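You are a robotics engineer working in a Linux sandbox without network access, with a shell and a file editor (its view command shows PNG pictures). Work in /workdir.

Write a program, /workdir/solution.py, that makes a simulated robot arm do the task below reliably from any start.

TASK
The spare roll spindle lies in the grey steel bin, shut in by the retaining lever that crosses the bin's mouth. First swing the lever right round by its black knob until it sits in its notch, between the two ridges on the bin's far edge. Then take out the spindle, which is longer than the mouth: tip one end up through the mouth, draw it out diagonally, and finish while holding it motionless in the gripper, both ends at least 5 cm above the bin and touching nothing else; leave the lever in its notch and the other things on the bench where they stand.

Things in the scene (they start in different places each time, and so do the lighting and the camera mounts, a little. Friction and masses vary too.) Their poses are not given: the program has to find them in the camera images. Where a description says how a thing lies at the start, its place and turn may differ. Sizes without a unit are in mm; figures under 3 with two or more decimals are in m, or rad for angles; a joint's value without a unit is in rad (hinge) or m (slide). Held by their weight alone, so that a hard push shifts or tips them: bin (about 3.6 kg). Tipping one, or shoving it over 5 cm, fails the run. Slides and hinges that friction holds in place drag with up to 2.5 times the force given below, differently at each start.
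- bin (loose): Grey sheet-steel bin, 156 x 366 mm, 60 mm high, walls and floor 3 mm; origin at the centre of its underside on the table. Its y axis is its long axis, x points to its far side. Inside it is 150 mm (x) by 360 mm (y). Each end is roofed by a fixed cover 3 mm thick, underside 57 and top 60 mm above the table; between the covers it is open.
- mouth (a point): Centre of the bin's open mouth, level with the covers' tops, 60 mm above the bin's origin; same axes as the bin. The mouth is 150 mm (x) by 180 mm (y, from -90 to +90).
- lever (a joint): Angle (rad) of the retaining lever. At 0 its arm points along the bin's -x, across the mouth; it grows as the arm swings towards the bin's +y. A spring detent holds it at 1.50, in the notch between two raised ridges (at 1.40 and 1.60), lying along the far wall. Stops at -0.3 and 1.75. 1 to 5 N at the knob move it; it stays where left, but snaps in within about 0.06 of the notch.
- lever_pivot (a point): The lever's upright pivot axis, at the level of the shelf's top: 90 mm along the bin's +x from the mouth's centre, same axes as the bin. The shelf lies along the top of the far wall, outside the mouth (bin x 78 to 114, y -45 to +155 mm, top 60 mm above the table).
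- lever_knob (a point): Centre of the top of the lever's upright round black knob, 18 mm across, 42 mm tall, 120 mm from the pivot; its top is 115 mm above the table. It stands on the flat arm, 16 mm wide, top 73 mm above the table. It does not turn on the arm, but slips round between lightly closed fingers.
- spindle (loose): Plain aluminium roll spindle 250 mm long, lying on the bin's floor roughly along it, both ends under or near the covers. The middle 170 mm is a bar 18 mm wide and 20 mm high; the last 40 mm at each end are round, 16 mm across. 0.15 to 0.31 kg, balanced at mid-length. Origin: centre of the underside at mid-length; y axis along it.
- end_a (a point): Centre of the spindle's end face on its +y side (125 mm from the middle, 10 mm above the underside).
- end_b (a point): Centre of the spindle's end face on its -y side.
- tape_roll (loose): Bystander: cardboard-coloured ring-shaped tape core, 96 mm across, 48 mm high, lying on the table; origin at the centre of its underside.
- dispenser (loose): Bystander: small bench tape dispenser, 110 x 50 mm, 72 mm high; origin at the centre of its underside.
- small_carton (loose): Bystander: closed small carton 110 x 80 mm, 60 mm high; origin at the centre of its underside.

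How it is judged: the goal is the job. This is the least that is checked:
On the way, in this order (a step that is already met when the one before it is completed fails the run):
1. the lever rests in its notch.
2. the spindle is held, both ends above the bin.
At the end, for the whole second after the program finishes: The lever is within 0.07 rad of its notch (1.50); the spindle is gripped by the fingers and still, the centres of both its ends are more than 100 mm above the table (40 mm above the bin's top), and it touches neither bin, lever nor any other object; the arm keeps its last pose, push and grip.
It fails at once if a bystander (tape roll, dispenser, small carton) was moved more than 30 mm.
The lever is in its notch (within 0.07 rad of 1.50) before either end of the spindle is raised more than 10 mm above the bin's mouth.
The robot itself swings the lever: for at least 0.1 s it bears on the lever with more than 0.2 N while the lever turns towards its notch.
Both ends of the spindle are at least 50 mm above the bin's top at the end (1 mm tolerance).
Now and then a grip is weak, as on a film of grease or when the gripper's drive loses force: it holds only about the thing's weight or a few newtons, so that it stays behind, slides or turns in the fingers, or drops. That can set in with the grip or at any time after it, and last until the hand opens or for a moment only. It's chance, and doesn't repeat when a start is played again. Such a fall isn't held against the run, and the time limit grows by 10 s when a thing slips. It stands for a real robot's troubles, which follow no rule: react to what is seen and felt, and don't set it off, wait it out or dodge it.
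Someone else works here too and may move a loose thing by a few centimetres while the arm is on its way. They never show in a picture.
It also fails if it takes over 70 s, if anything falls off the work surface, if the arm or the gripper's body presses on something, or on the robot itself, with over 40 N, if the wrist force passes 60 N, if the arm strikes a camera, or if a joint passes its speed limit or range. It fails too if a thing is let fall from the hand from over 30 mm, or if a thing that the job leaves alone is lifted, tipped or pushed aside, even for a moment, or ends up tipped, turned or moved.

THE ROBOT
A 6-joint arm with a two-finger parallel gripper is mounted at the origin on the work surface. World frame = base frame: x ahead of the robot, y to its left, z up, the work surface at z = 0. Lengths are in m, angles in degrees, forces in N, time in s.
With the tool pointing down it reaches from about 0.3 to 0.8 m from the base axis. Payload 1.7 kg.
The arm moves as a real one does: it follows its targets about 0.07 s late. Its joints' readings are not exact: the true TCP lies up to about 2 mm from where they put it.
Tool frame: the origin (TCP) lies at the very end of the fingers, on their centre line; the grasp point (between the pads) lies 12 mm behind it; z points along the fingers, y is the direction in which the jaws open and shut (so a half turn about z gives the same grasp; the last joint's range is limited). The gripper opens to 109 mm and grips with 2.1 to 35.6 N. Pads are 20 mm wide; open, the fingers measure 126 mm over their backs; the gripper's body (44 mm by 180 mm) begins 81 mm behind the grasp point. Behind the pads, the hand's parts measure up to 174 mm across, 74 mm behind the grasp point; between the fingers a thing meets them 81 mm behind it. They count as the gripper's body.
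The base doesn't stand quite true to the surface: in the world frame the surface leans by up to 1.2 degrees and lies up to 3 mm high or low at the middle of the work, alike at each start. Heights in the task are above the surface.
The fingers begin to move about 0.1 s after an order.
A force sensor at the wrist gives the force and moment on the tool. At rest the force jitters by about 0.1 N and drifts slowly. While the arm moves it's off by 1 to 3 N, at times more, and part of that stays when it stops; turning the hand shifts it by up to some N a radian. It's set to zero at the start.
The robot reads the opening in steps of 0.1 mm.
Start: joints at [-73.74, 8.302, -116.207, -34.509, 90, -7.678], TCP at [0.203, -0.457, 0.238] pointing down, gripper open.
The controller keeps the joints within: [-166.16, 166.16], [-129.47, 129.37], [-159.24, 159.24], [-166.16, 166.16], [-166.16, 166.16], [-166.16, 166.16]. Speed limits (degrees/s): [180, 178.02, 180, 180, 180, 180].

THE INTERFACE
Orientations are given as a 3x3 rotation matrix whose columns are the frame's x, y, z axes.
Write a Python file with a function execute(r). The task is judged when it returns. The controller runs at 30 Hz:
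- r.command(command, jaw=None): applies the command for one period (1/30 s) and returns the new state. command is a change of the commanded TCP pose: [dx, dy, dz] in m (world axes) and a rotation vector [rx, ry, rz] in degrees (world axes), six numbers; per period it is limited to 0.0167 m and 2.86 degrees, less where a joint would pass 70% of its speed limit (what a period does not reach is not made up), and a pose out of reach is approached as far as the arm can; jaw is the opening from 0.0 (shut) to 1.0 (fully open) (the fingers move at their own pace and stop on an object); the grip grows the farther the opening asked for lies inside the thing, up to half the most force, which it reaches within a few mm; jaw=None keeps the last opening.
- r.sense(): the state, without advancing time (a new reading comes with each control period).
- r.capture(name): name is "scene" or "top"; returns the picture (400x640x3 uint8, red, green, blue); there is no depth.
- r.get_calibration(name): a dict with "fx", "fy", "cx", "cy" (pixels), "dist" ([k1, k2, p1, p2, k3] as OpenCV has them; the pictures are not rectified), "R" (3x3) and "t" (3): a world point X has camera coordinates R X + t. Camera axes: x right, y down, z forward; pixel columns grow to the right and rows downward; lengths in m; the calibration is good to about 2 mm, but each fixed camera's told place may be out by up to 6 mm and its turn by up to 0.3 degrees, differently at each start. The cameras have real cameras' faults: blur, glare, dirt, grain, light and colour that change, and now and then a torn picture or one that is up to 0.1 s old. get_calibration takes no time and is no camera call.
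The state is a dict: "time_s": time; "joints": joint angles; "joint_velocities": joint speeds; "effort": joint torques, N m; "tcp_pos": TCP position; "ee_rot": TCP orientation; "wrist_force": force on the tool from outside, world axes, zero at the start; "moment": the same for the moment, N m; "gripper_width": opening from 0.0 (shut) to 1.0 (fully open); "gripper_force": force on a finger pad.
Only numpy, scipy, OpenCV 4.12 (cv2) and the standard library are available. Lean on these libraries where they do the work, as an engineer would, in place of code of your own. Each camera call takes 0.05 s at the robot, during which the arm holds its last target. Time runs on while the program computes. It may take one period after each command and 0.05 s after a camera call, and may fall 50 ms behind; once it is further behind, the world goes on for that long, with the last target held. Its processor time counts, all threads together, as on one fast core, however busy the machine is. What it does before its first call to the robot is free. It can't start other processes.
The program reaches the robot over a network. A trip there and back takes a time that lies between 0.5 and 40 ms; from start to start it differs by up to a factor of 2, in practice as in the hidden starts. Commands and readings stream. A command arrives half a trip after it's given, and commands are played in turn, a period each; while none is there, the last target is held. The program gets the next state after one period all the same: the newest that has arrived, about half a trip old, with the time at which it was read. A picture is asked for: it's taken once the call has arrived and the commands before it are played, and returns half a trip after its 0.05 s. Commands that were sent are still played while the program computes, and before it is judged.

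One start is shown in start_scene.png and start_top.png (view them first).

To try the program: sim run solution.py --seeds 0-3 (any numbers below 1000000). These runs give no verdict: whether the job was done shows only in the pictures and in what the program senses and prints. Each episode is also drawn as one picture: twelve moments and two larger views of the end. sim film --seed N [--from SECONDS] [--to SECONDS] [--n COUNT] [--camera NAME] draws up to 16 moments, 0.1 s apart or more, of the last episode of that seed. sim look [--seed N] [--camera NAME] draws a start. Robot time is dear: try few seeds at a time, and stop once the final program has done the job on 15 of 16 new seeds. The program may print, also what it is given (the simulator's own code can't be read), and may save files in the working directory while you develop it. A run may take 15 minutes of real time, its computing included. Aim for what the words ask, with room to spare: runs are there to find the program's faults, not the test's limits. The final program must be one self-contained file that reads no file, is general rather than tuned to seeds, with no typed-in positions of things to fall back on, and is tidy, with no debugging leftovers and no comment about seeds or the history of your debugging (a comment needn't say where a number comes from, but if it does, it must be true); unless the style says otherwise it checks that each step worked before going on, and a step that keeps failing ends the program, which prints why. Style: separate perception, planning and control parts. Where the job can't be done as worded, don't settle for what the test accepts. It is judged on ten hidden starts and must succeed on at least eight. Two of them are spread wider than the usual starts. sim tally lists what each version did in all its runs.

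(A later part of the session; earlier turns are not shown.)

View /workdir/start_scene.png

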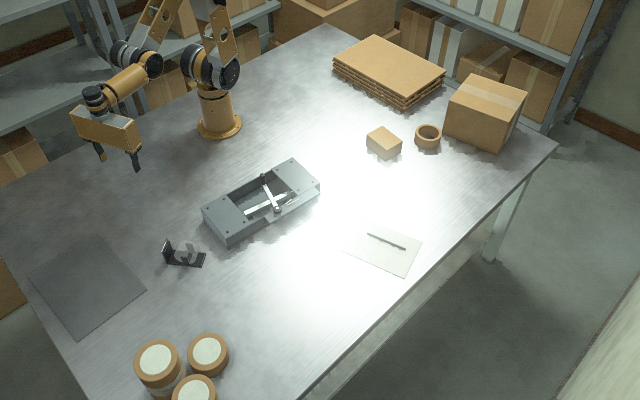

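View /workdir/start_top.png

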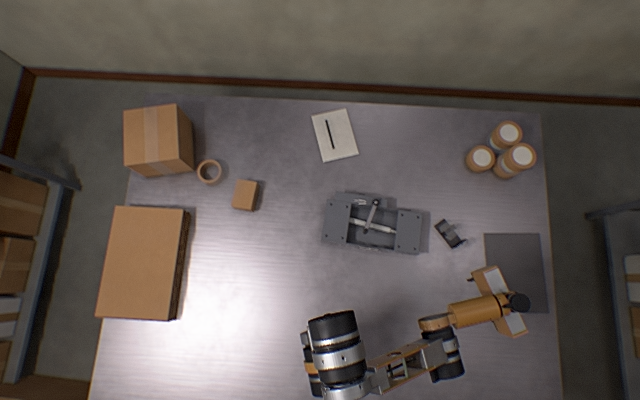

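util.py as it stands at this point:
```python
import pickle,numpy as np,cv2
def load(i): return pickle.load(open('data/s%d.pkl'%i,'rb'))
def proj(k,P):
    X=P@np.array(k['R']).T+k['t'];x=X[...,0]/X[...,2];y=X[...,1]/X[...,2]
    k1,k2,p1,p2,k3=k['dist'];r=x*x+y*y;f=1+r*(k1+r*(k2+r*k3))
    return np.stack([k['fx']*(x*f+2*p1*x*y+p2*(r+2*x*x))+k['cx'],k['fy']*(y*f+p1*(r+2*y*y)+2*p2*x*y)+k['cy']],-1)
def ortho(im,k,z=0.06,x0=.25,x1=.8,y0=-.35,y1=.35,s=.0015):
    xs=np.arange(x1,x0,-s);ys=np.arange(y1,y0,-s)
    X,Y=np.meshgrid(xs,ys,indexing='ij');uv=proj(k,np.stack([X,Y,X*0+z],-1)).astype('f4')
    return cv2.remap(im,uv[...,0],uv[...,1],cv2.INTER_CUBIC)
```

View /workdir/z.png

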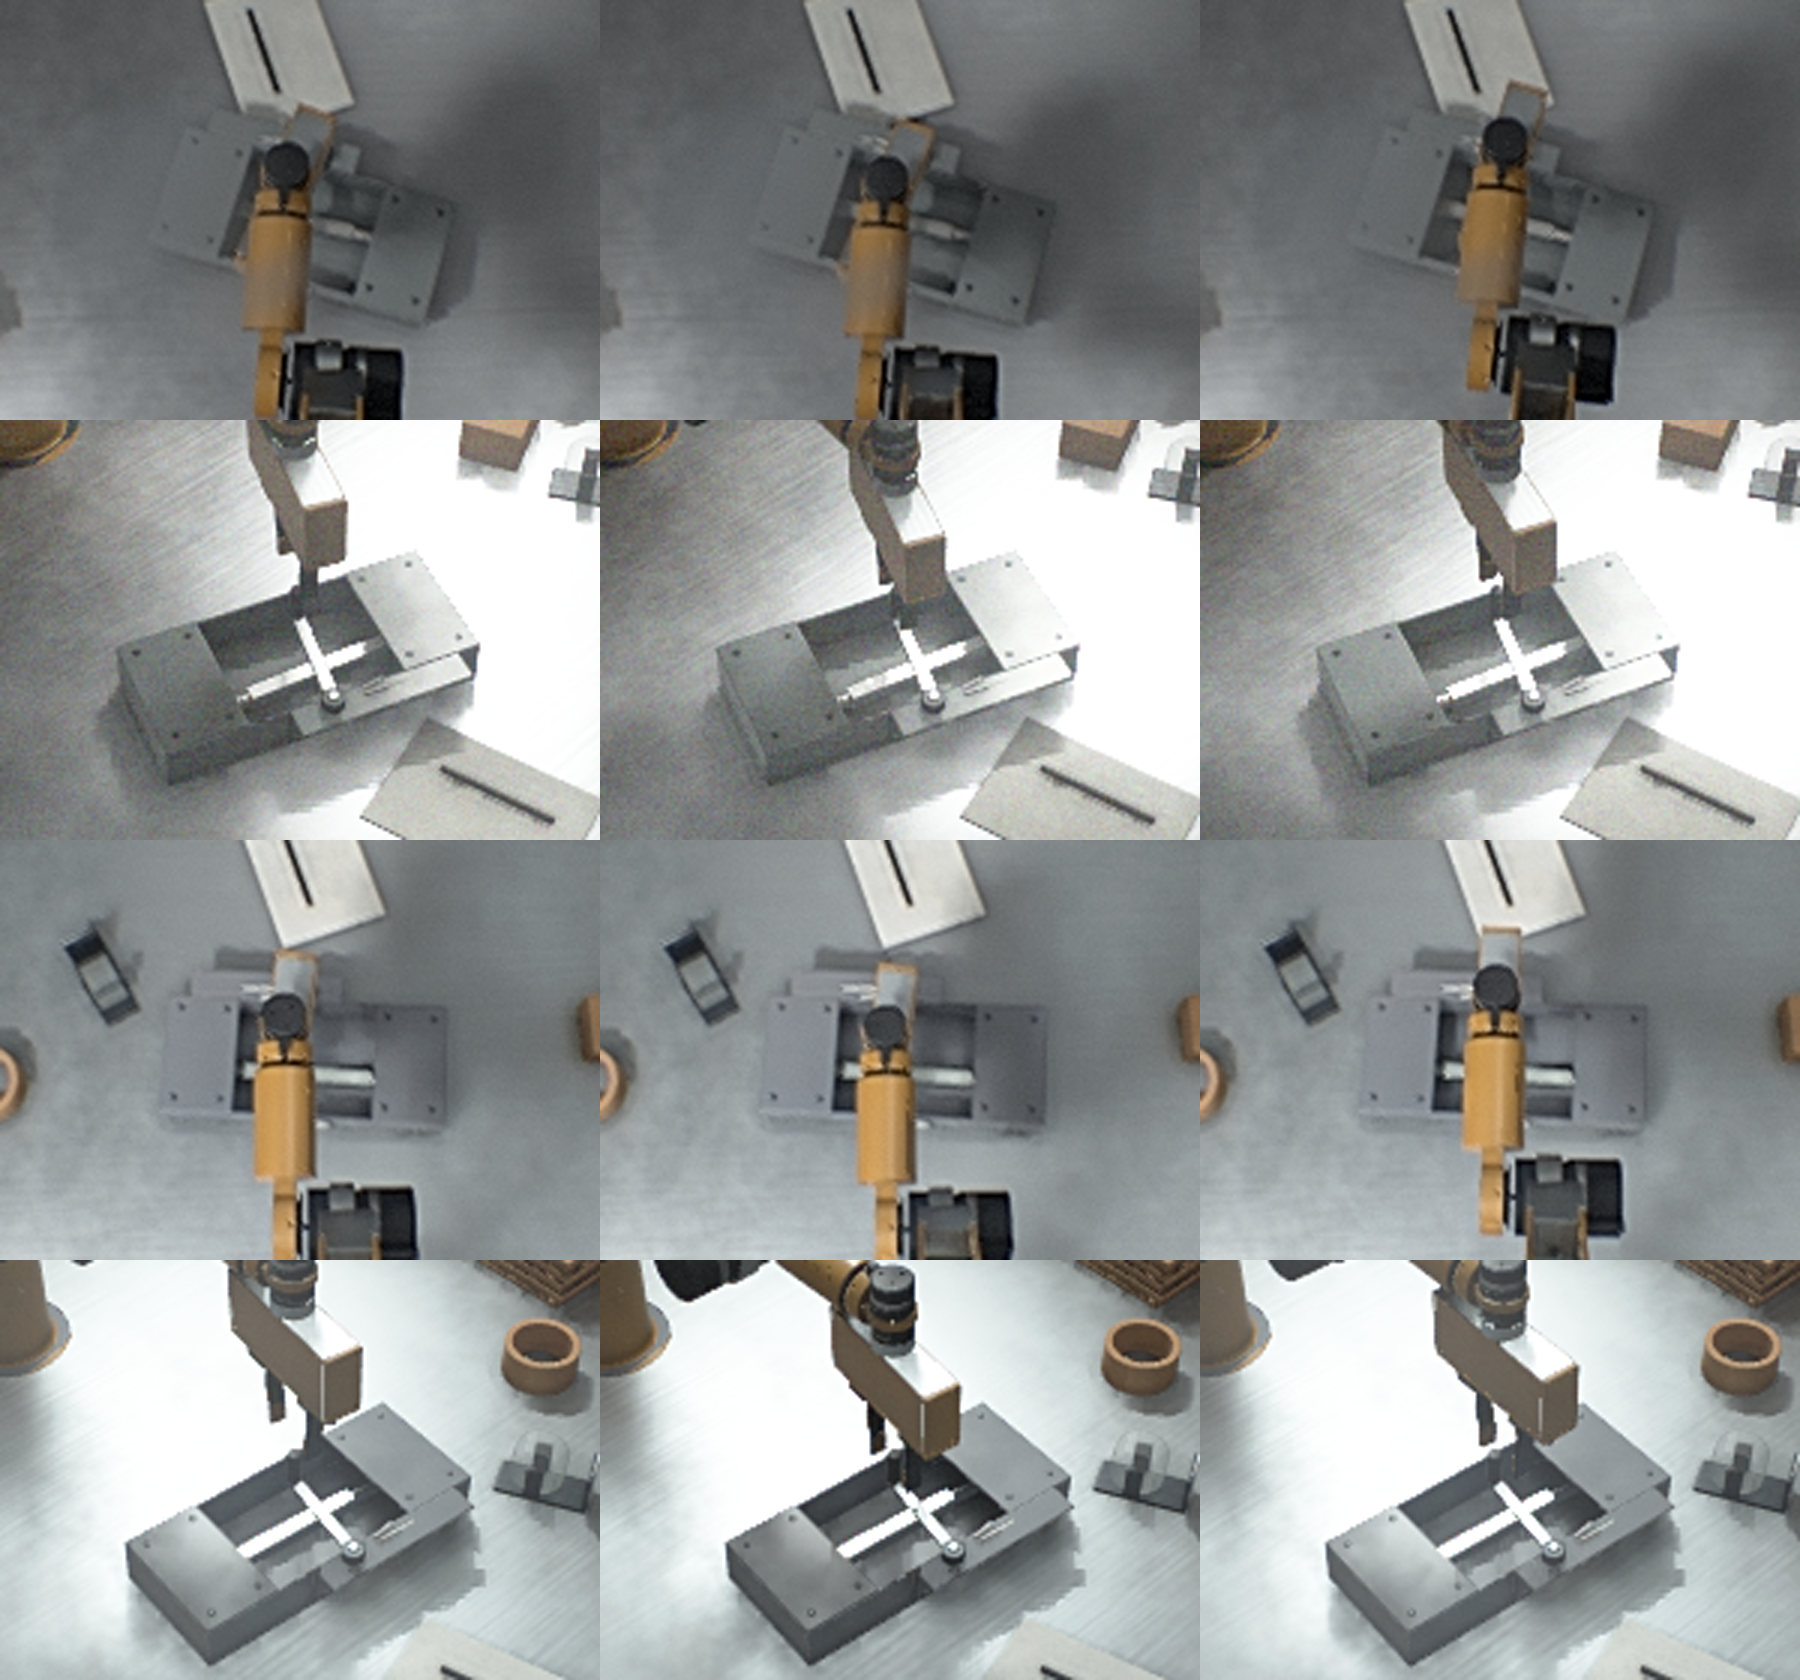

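```bash
cd /workdir; python3 -c "
import numpy as np
P=np.array([[567.5,136.4,59.25],[557.7,-145,60.6],[481.9,-119.7,61.95],[498.1,178.8,60.4],[554.2,-97.2,60.5],[474.5,-90.2,61.95]])/1e3
A=np.c_[P[:,:2],np.ones(6)];w=np.linalg.lstsq(A,P[:,2]-.06,rcond=None)[0];print(w,(A@w+.06-P[:,2])*1e3)"
cat > a_perc.py <<'E'
"""Swing the bin's retaining lever into its notch, then draw the spindle out and hold it.

Perception fits the known shapes to both cameras' pictures, planning turns the fits
into hand poses, control plays them under a force guard, and the job checks each step.
Units are m, rad, N and s.
"""
from dataclasses import dataclass

import cv2
import numpy as np
from scipy import ndimage, optimize
from scipy.spatial.transform import Rotation, Slerp

# Sizes, in the bin's frame.
BIN_TOP, FLOOR = 0.060, 0.003
INNER_X, INNER_Y, MOUTH_Y = 0.075, 0.180, 0.090
PIVOT_X, LEVER_LENGTH, LEVER_TOP = 0.090, 0.120, 0.073
LEVER_STOPS, NOTCH = (-0.3, 1.75), 1.50
KNOB_WIDTH, KNOB_TOP = 0.018, 0.115
HALF_SPINDLE, HALF_BAR, BAR_WIDTH, HALF_HEIGHT = 0.125, 0.085, 0.018, 0.010

# The work surface z = a x + b y + c, measured by touching the bin's covers.
SURFACE = (-0.018, -0.0042, 0.010)

X, Y, Z = np.eye(3)


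class StepFailed(Exception):
    """A step did not have the effect it should have had."""


def unit(v):
    return v / np.linalg.norm(v, axis=-1, keepdims=True)


def turn(axis, angle):
    return Rotation.from_rotvec(axis * angle).as_matrix()


@dataclass
class Pose:
    p: np.ndarray
    R: np.ndarray

    def __matmul__(self, other):
        return Pose(self.apply(other.p), self.R @ other.R)

    def apply(self, points):
        return points @ self.R.T + self.p

    def inverse(self):
        return Pose(-self.R.T @ self.p, self.R.T)

    def shifted(self, offset):
        return Pose(self.p + offset, self.R)


def planar(x, y, yaw):
    return Pose(np.array([x, y, 0.0]), turn(Z, yaw))


BENCH = Pose(SURFACE[2] * Z, turn(Y, -SURFACE[0]) @ turn(X, SURFACE[1]))


def lever_direction(angle):
    return np.stack([-np.cos(angle), np.sin(angle), np.zeros_like(angle)], -1)


# ---------------------------------------------------------------- perception

class Camera:
    """One camera, its latest picture, and where the bin stands according to it.

    Lever and spindle are measured against the bin in the same picture, so that
    the error of the camera's mount drops out.
    """

    def __init__(self, robot, name):
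        self.robot, self.name = robot, name
        self.lens = robot.get_calibration(name)
        self.from_world = Pose(np.asarray(self.lens["t"]), np.asarray(self.lens["R"]))
        self.image = None
        self.bin = None

    def expose(self, frames):
        """Keep the log brightness of a median picture, which has less grain and no tears."""
        shots = [cv2.cvtColor(self.robot.capture(self.name), cv2.COLOR_RGB2GRAY)
                 for _ in range(frames)]
        self.image = np.log(np.median(shots, axis=0).astype(np.float32) + 12)

    def sample(self, points, frame=None):
        """Log brightness at points given in a frame, by default the bin's."""
        seen = (self.from_world @ (frame or self.bin)).apply(points.reshape(-1, 3))
        seen = seen.astype(np.float32).reshape(len(points), -1, 3)
        x, y = seen[..., 0] / seen[..., 2], seen[..., 1] / seen[..., 2]
        k1, k2, p1, p2, k3 = map(float, self.lens["dist"])
        rr = x * x + y * y
        radial = 1 + rr * (k1 + rr * (k2 + rr * k3)) + 2 * (p1 * y + p2 * x)
        u = self.lens["fx"] * (x * radial + p2 * rr) + self.lens["cx"]
        v = self.lens["fy"] * (y * radial + p1 * rr) + self.lens["cy"]
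        values = cv2.remap(self.image, u.astype(np.float32), v.astype(np.float32),
                           cv2.INTER_LINEAR, borderMode=cv2.BORDER_REPLICATE)
        return values.reshape(points.shape[:-1])

    def sight_lines(self, points):
        """Directions from points in the bin's frame to the camera."""
        return unit((self.from_world @ self.bin).inverse().p - points)

    def sees(self, points):
        """Whether points lie above the bin or show through its mouth."""
        ray = self.sight_lines(points)
        rim = points + ray * (BIN_TOP - points[..., 2:]) / ray[..., 2:]
        in_mouth = (abs(rim[..., 0]) < INNER_X) & (abs(rim[..., 1]) < MOUTH_Y - 0.002)
        return in_mouth | (points[..., 2] > BIN_TOP)


class BinEvidence:
    """Maps of screw heads and straight edges in the plane of the bin's top, around a frame."""

    SCREWS = [(x, y) for x in (-0.06, 0.06) for y in (-0.165, -0.105, 0.105, 0.165)]
    LONG_EDGES = ([(-0.078, y) for y in (-0.156, -0.112, 0.112, 0.156)]
                  + [(0.078, y) for y in (-0.156, -0.112)]
                  + [(0.114, y) for y in (-0.02, 0.03, 0.08, 0.13)])
    CROSS_EDGES = [(x, y) for x in (-0.048, 0, 0.048) for y in (-0.183, -0.09, 0.09, 0.183)]
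    HALF_SIZE = np.array([0.12, 0.19])

    def __init__(self, camera, frame, reach, cell):
        self.cell = cell
        self.reach = np.round(np.array(reach) / cell).astype(int)
        self.centre = self.reach + np.round(self.HALF_SIZE / cell).astype(int)
        nx, ny = self.centre
        x, y = np.mgrid[-nx:nx + 1, -ny:ny + 1] * cell
        view = camera.sample(np.stack([x, y, np.full_like(x, BIN_TOP)], -1), frame)
        sharp = cv2.GaussianBlur(view, (0, 0), 0.0018 / cell)
        spots = cv2.GaussianBlur(view, (0, 0), 0.006 / cell) - sharp
        slope_x, slope_y = np.gradient(sharp, cell)
        run = int(0.044 / cell) | 1
        layers = [(np.tanh(spots / 0.07), self.SCREWS, 0.55),
                  (np.tanh(abs(cv2.blur(slope_x, (run, 1))) / 22), self.LONG_EDGES, 0.2),
                  (np.tanh(abs(cv2.blur(slope_y, (1, run))) / 22), self.CROSS_EDGES, 0.25)]
        self.layers = [(layer * weight / len(marks), np.array(marks))
                       for layer, marks, weight in layers]

    def shift_scores(self):
        """Score, at most 1, of every whole-cell shift within reach."""
        rx, ry = self.reach
        return sum(layer[i - rx:i + rx + 1, j - ry:j + ry + 1]
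                   for layer, marks in self.layers
                   for i, j in np.round(marks / self.cell).astype(int) + self.centre)

    def score(self, x, y, yaw):
        """Score of one small shift and turn."""
        spin = turn(Z, yaw)[:2, :2]
        return sum(ndimage.map_coordinates(
            layer, ((marks @ spin.T + (x, y)) / self.cell + self.centre).T, order=1).sum()
            for layer, marks in self.layers)


def scan_for_bin(cameras, reach, swing, slack=0.0):
    """The move of the cameras' bin frames that fits best, if they may differ by the slack."""
    cell, step = 0.003, np.radians(2.5)
    window = np.ones((2 * round(slack / cell) + 1,) * 2, np.uint8)
    fits = []
    for yaw in np.arange(-round(swing / step), round(swing / step) + 1) * step:
        spin = planar(0, 0, yaw)
        scores = sum(cv2.dilate(BinEvidence(c, c.bin @ spin, reach, cell).shift_scores(), window)
                     for c in cameras)
        shift = (ndimage.maximum_position(scores) - np.array(scores.shape) // 2) * cell
        fits.append((scores.max(), spin @ planar(*shift, 0)))
    return max(fits, key=lambda fit: fit[0])[1]


def fit_bin(cameras, reach, swing):
    """Scan, then refine to a fraction of a pixel; returns the move and its score."""
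    move = scan_for_bin(cameras, (reach, reach), swing)
    evidence = [BinEvidence(c, c.bin @ move, (0.01, 0.01), 0.001) for c in cameras]
    scale = np.array([0.002, 0.002, 0.015])
    fit = optimize.minimize(
        lambda q: -np.mean([e.score(*q * scale) for e in evidence]), np.zeros(3),
        method="Nelder-Mead",
        options={"initial_simplex": np.eye(4, 3) - 0.25, "xatol": 0.05, "fatol": 1e-3})
    return move @ planar(*fit.x * scale), -fit.fun


def stripe(camera, points, across, half_width):
    """How much brighter a stripe through the points is than its left and right surroundings."""
    def step(side):
        inner = camera.sample(points + side * (half_width - 0.0045) * across)
        return inner - camera.sample(points + side * (half_width + 0.0045) * across)
    return step(-1), step(1)


def lever_scores(camera, angles):
    """Evidence for a bright arm with a dark knob at each angle."""
    along = lever_direction(angles)[:, None]
    arm = PIVOT_X * X + LEVER_TOP * Z + along * np.linspace(0.025, 0.10, 20)[:, None]
    knob = (PIVOT_X * X + LEVER_LENGTH * along
            + Z * np.linspace(LEVER_TOP + 0.008, KNOB_TOP - 0.004, 8)[:, None])
    arm_steps = stripe(camera, arm, np.cross(Z, along), 0.008)
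    knob_steps = stripe(camera, knob, unit(np.cross(Z, camera.sight_lines(knob))), KNOB_WIDTH / 2)
    return (np.tanh(np.array(arm_steps) / 0.25).mean(axis=(0, 2))
            - np.tanh(np.array(knob_steps) / 0.5).mean(axis=(0, 2)))


def spindle_axes(yaw, tilt):
    """Across, along and up directions of a spindle; tilt raises its +y end."""
    across = np.stack([np.cos(yaw), np.sin(yaw), np.zeros_like(yaw)], -1)
    along = np.stack([-np.sin(yaw) * np.cos(tilt), np.cos(yaw) * np.cos(tilt), np.sin(tilt)], -1)
    return across, along, np.cross(across, along)


def spindle_pose(x, y, z, yaw, tilt):
    """Pose of the middle of the spindle's axis."""
    return Pose(np.array([x, y, z]), np.column_stack(spindle_axes(yaw, tilt)))


def spindle_scores(camera, guesses, stations):
    """Evidence for the bar's bright top and its shoulders, for rows of x, y, z, yaw, tilt."""
    across, along, up = (a[:, None] for a in spindle_axes(guesses[:, 3], guesses[:, 4]))
    middle = guesses[:, None, :3] + HALF_HEIGHT * up
    top = middle + along * np.linspace(0.003 - HALF_BAR, HALF_BAR - 0.003, stations)[:, None]
    ridge = np.tanh(np.minimum(*stripe(camera, top, across, BAR_WIDTH / 2)) / 0.2)
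    score = (np.maximum(ridge, -0.1) * camera.sees(top)).mean(axis=1)
    for outward in (along, -along):
        shoulder = middle + HALF_BAR * outward + across * np.array([[-0.006], [0.006]])
        beyond = shoulder + 0.004 * outward
        drop = camera.sample(shoulder - 0.004 * outward) - camera.sample(beyond)
        score += 0.15 * (np.tanh(drop / 0.3) * camera.sees(beyond)).mean(axis=1)
    return score


def grid(*axes):
    return [a.ravel() for a in np.meshgrid(*axes)]


def lying(x, y, yaw):
    """Spindles flat on the bin's floor."""
    return np.column_stack([x, y, np.full_like(x, FLOOR + HALF_HEIGHT), yaw, np.zeros_like(x)])


def bridging(x, y, yaw):
    """Spindles flat on top of the covers."""
    return np.column_stack([x, y, np.full_like(x, BIN_TOP + 0.009), yaw, np.zeros_like(x)])


def leaning(side):
    """Spindles with one end on the floor that lean on the cover's edge on this side."""
    def rows(x, y, yaw):
        to_edge = (MOUTH_Y - side * y) / np.cos(yaw) + 0.94 * HALF_SPINDLE
        tilt = np.arctan2(BIN_TOP - FLOOR + 0.001, to_edge)
        z = FLOOR + 0.008 + HALF_SPINDLE * np.sin(tilt)
        return np.column_stack([x, y, z, yaw, side * tilt])
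    return rows


# The ways the spindle can rest, each with the range of its middle's y.
ON_FLOOR = [(lying, -0.055, 0.055)]
ANY_REST = ON_FLOOR + [(bridging, -0.04, 0.04), (bridging, 0.09, 0.18), (bridging, -0.18, -0.09),
                       (leaning(1), -0.035, 0.09), (leaning(-1), -0.09, 0.035)]


class Perception:
    """Keeps the bin's pose in the robot's frame and measures lever and spindle in the bin's."""

    def __init__(self, robot):
        self.cameras = [Camera(robot, name) for name in ("top", "scene")]
        self.bin = None

    def expose(self, frames):
        for camera in self.cameras:
            camera.expose(frames)

    def find_bin(self):
        """Search all that the arm can reach ahead of it."""
        self.expose(5)
        for camera in self.cameras:
            camera.bin = BENCH @ planar(0.55, 0, 0)
        rough = scan_for_bin(self.cameras, (0.33, 0.40), np.radians(75), slack=0.009)
        scores = []
        for camera in self.cameras:
            camera.bin = camera.bin @ rough
            move, score = fit_bin([camera], 0.024, np.radians(5))
            camera.bin = camera.bin @ move
            scores.append(score)
        print('DBG bin', np.round(scores, 2))
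        if min(scores) < 0.35:
            raise StepFailed("the bin is not to be seen")
        self.bin = Pose(np.mean([c.bin.p for c in self.cameras], axis=0),
                        Rotation.from_matrix([c.bin.R for c in self.cameras]).mean().as_matrix())

    def look(self):
        """Take new pictures and follow the bin; returns whether it has moved."""
        self.expose(3)
        move, score = fit_bin(self.cameras, 0.07, np.radians(15))
        print('DBG look %.2f' % score, (move.p * 1e3).round(1), round(move.R[1, 0], 3))
        if score < 0.3:
            raise StepFailed("the bin is lost from sight")
        moved = np.linalg.norm(move.p) > 0.0015 or abs(move.R[1, 0]) > 0.012
        if moved:
            for holder in (self, *self.cameras):
                holder.bin = holder.bin @ move
        return moved

    def lever_angle(self):
        angles = np.arange(LEVER_STOPS[0] - 0.05, LEVER_STOPS[1] + 0.05, 0.004)
        scores = np.mean([lever_scores(c, angles) for c in self.cameras], axis=0)
        scores = ndimage.gaussian_filter1d(scores, 4)
        print('DBG lever %.3f %.2f second %.2f' % (angles[scores.argmax()], scores.max(), scores[abs(angles - angles[scores.argmax()]) > .2].max()))
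        if scores.max() < 0.3:
            raise StepFailed("the lever is not to be seen")
        return angles[scores.argmax()]

    def best_spindle(self, guesses, stations):
        scores = np.mean([spindle_scores(c, guesses, stations) for c in self.cameras], axis=0)
        return scores.max(), guesses[scores.argmax()]

    def resting_spindle(self, rests):
        fits = []
        for rest, y_min, y_max in rests:
            coarse = grid(np.arange(-0.066, 0.067, 0.004), np.arange(y_min + 0.01, y_max, 0.03),
                          np.arange(-0.52, 0.53, 0.04))
            _, (x, y, _, yaw, _) = self.best_spindle(rest(*coarse), 14)
            dx, ys, yaws = grid(np.linspace(-0.004, 0.004, 7), np.arange(y_min, y_max, 0.0025),
                                yaw + np.linspace(-0.045, 0.045, 7))
            fits.append(self.best_spindle(rest(x + dx - (ys - y) * np.tan(yaws), ys, yaws), 34))
        score, best = max(fits, key=lambda fit: fit[0])
        print('DBG spindle', np.round([f[0] for f in fits], 2), best.round(3))
        if score < 0.15:
            raise StepFailed("the spindle is not to be seen in or on the bin")
        return spindle_pose(*best)
E
cat > t1.py <<'E'
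from util import load,pickle
from a_perc import *
import time
class Fake:
    def __init__(s,pics,cal): s.pics=pics;s.cal=cal;s.n=0
    def capture(s,c): s.n+=1;return s.pics[c][s.n%len(s.pics[c])]
    def get_calibration(s,c): return s.cal[c]
def draw(P,a,sp):
    from util import proj
    out=[]
    for c in P.cameras:
        u,v=proj(c.lens,c.bin.apply(np.array([0,0,.07]))).astype(int);k=5
        im=cv2.normalize(c.image[v-32:v+32,u-46:u+46],None,0,255,cv2.NORM_MINMAX).astype('u1')
        im=cv2.cvtColor(cv2.resize(im,None,fx=k,fy=k,interpolation=cv2.INTER_CUBIC),cv2.COLOR_GRAY2BGR)
        f=lambda p:((proj(c.lens,c.bin.apply(np.array(p)))-[u-46,v-32]+.5)*k).astype(int)
        if sp is not None: cv2.polylines(im,[f(sp.apply(np.array([[-.009,-.085,.01],[.009,-.085,.01],[.009,.085,.01],[-.009,.085,.01]])))],True,(0,0,255))
        if a is not None: K=PIVOT_X*X+.12*lever_direction(a);cv2.polylines(im,[f([[.09,0,.073],K+.073*Z,K+.115*Z])],False,(0,255,0))
        out.append(im)
    return out
def sheet(L):
    L=L+[L[0]*0]*(-len(L)%4);cv2.imwrite('z.png',np.vstack([np.hstack(L[j:j+4]) for j in range(0,len(L),4)]))
if __name__=='__main__':
  L=[]
  for i in range(12):
    d=load(i);P=Perception(Fake(d,{c:d['cal_'+c] for c in('top','scene')}));T=[time.process_time()]
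    P.find_bin();T+=[time.process_time()];P.look();T+=[time.process_time()];a=P.lever_angle();sp=P.resting_spindle(ANY_REST);T+=[time.process_time()]
    print(i,np.diff(T).round(2),[round(np.degrees(np.arcsin(c.bin.R[1,0])),1) for c in P.cameras]);L+=draw(P,a,sp)
  for f in('0.562','0.526'):
    _,pics,cal,ps=pickle.load(open('data/e_%s.pkl'%f,'rb'));F=Fake(pics['start'],cal);P=Perception(F);P.find_bin()
    for n in pics: F.pics=pics[n];P.look();P.lever_angle();P.resting_spindle(ANY_REST)
  sheet(L)
E
OMP_NUM_THREADS=1 OPENBLAS_NUM_THREADS=1 python3 t1.py
```

View /workdir/z.png

```text
[-0.01894242 -0.00415801  0.01057407] [ 0.00709415  0.01279354 -0.00656889 -0.0046017  -0.01966083  0.01094373]
DBG bin [0.81 0.95]
DBG look 0.88 [-0.1 -0.   0. ] 0.0
DBG lever 0.090 1.14 second 0.25
DBG spindle [0.96 0.43 0.16 0.23 0.54 0.52] [0.007 0.02  0.013 0.065 0.   ]
0 [1.01 0.05 0.23] [np.float64(-18.5), np.float64(-18.2)]
DBG bin [0.85 0.95]
DBG look 0.90 [ 0. -0.  0.] -0.0
DBG lever 0.090 1.39 second 0.26
DBG spindle [1.   0.49 0.17 0.31 0.48 0.6 ] [-0.012  0.     0.013  0.015  0.   ]
1 [0.99 0.05 0.24] [np.float64(-5.1), np.float64(-4.7)]
DBG bin [0.92 0.97]
DBG look 0.95 [ 0. -0.  0.] 0.0
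DBG lever -0.058 0.96 second 0.47
DBG spindle [0.64 0.41 0.18 0.18 0.49 0.49] [-0.011  0.005  0.013 -0.05   0.   ]
2 [0.97 0.06 0.27] [np.float64(-27.9), np.float64(-27.4)]
DBG bin [0.91 0.97]
DBG look 0.94 [ 0. -0.  0.] -0.0
DBG lever 0.206 1.33 second 0.49
DBG spindle [0.83 0.5  0.26 0.2  0.46 0.56] [-0.022  0.     0.013 -0.11   0.   ]
3 [1.14 0.07 0.28] [np.float64(-10.7), np.float64(-10.4)]
DBG bin [0.87 0.94]
DBG look 0.91 [0.1 0.  0. ] 0.0
DBG lever 0.282 1.13 second 0.22
DBG spindle [0.89 0.43 0.2  0.22 0.5  0.52] [ 0.001 -0.002  0.013 -0.105  0.   ]
4 [1.   0.06 0.28] [np.float64(-11.1), np.float64(-11.0)]
DBG bin [0.91 0.94]
DBG look 0.93 [-0.1  0.   0. ] 0.0
DBG lever -0.174 1.34 second 0.30
DBG spindle [0.92 0.52 0.16 0.29 0.5  0.53] [-0.023 -0.005  0.013 -0.12   0.   ]
5 [1.06 0.07 0.28] [np.float64(20.2), np.float64(20.6)]
DBG bin [0.86 0.88]
DBG look 0.87 [-0.1  0.   0. ] -0.001
DBG lever 0.166 1.21 second 0.27
DBG spindle [1.01 0.47 0.23 0.25 0.48 0.56] [ 0.014  0.008  0.013 -0.04   0.   ]
6 [1.01 0.06 0.28] [np.float64(-10.3), np.float64(-10.5)]
DBG bin [0.94 0.93]
DBG look 0.93 [0. 0. 0.] 0.0
DBG lever 0.242 1.25 second 0.47
DBG spindle [0.85 0.46 0.24 0.21 0.47 0.56] [-0.01   0.003  0.013  0.08   0.   ]
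7 [1.08 0.06 0.29] [np.float64(6.3), np.float64(6.1)]
DBG bin [0.88 0.97]
DBG look 0.93 [0. 0. 0.] 0.0
DBG lever -0.138 1.24 second 0.36
DBG spindle [0.8  0.47 0.23 0.28 0.56 0.61] [ 0.012  0.     0.013 -0.045  0.   ]
8 [1.28 0.07 0.3 ] [np.float64(12.7), np.float64(13.4)]
DBG bin [0.89 0.94]
DBG look 0.91 [-0. -0.  0.] -0.0
DBG lever -0.194 1.56 second 0.51
DBG spindle [0.94 0.51 0.28 0.38 0.55 0.6 ] [ 0.034  0.003  0.013 -0.015  0.   ]
9 [1.21 0.07 0.3 ] [np.float64(31.0), np.float64(31.3)]
DBG bin [0.87 0.89]
DBG look 0.88 [0. 0. 0.] 0.0
DBG lever 0.022 1.19 second 0.24
DBG spindle [0.91 0.56 0.23 0.31 0.52 0.52] [-0.006  0.     0.013  0.08   0.   ]
10 [1.09 0.07 0.29] [np.float64(-18.4), np.float64(-18.4)]
DBG bin [0.81 0.89]
DBG look 0.85 [-0.  0.  0.] -0.0
DBG lever 0.342 1.45 second 0.29
DBG spindle [0.97 0.44 0.27 0.25 0.47 0.5 ] [-0.019  0.018  0.013 -0.09   0.   ]
11 [1.01 0.06 0.28] [np.float64(-19.8), np.float64(-20.0)]
DBG bin [0.81 0.93]
DBG look 0.87 [ 0. -0.  0.] -0.0
DBG lever 0.098 1.14 second 0.21
DBG spindle [0.96 0.45 0.17 0.26 0.55 0.53] [0.007 0.02  0.013 0.065 0.   ]
DBG look 0.82 [0.6 0.2 0. ] 0.004
DBG lever 0.122 0.47 second 0.44
DBG spindle [0.68 0.55 0.26 0.2  0.53 0.66] [0.008 0.02  0.013 0.07  0.   ]
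DBG look 0.80 [-0.2  0.1  0. ] -0.001
DBG lever 0.110 0.43 second 0.32
DBG spindle [0.82 0.46 0.16 0.18 0.51 0.57] [0.008 0.02  0.013 0.07  0.   ]
DBG look 0.81 [0.7 0.3 0. ] 0.004
DBG lever 0.074 0.57 second 0.23
DBG spindle [0.71 0.59 0.25 0.23 0.46 0.55] [0.007 0.02  0.013 0.08  0.   ]
DBG bin [0.85 0.96]
DBG look 0.91 [-0.  -0.1  0. ] 0.0
DBG lever 0.090 1.39 second 0.26
DBG spindle [1.   0.49 0.2  0.34 0.48 0.61] [-0.014  0.     0.013  0.015  0.   ]
DBG look 0.85 [ 0.  -0.1  0. ] -0.0
DBG lever 0.110 0.41 second 0.34
DBG spindle [0.84 0.45 0.15 0.26 0.48 0.59] [-0.012  0.     0.013  0.015  0.   ]
DBG look 0.84 [0. 0. 0.] 0.0
DBG lever 0.030 0.61 second 0.38
DBG spindle [0.85 0.52 0.27 0.28 0.47 0.71] [-0.013  0.     0.013  0.005  0.   ]
DBG look 0.78 [1.7 0.4 0. ] -0.006
DBG lever 0.086 0.67 second 0.46
DBG spindle [0.82 0.51 0.19 0.24 0.45 0.58] [-0.015  0.     0.013  0.015  0.   ]
```

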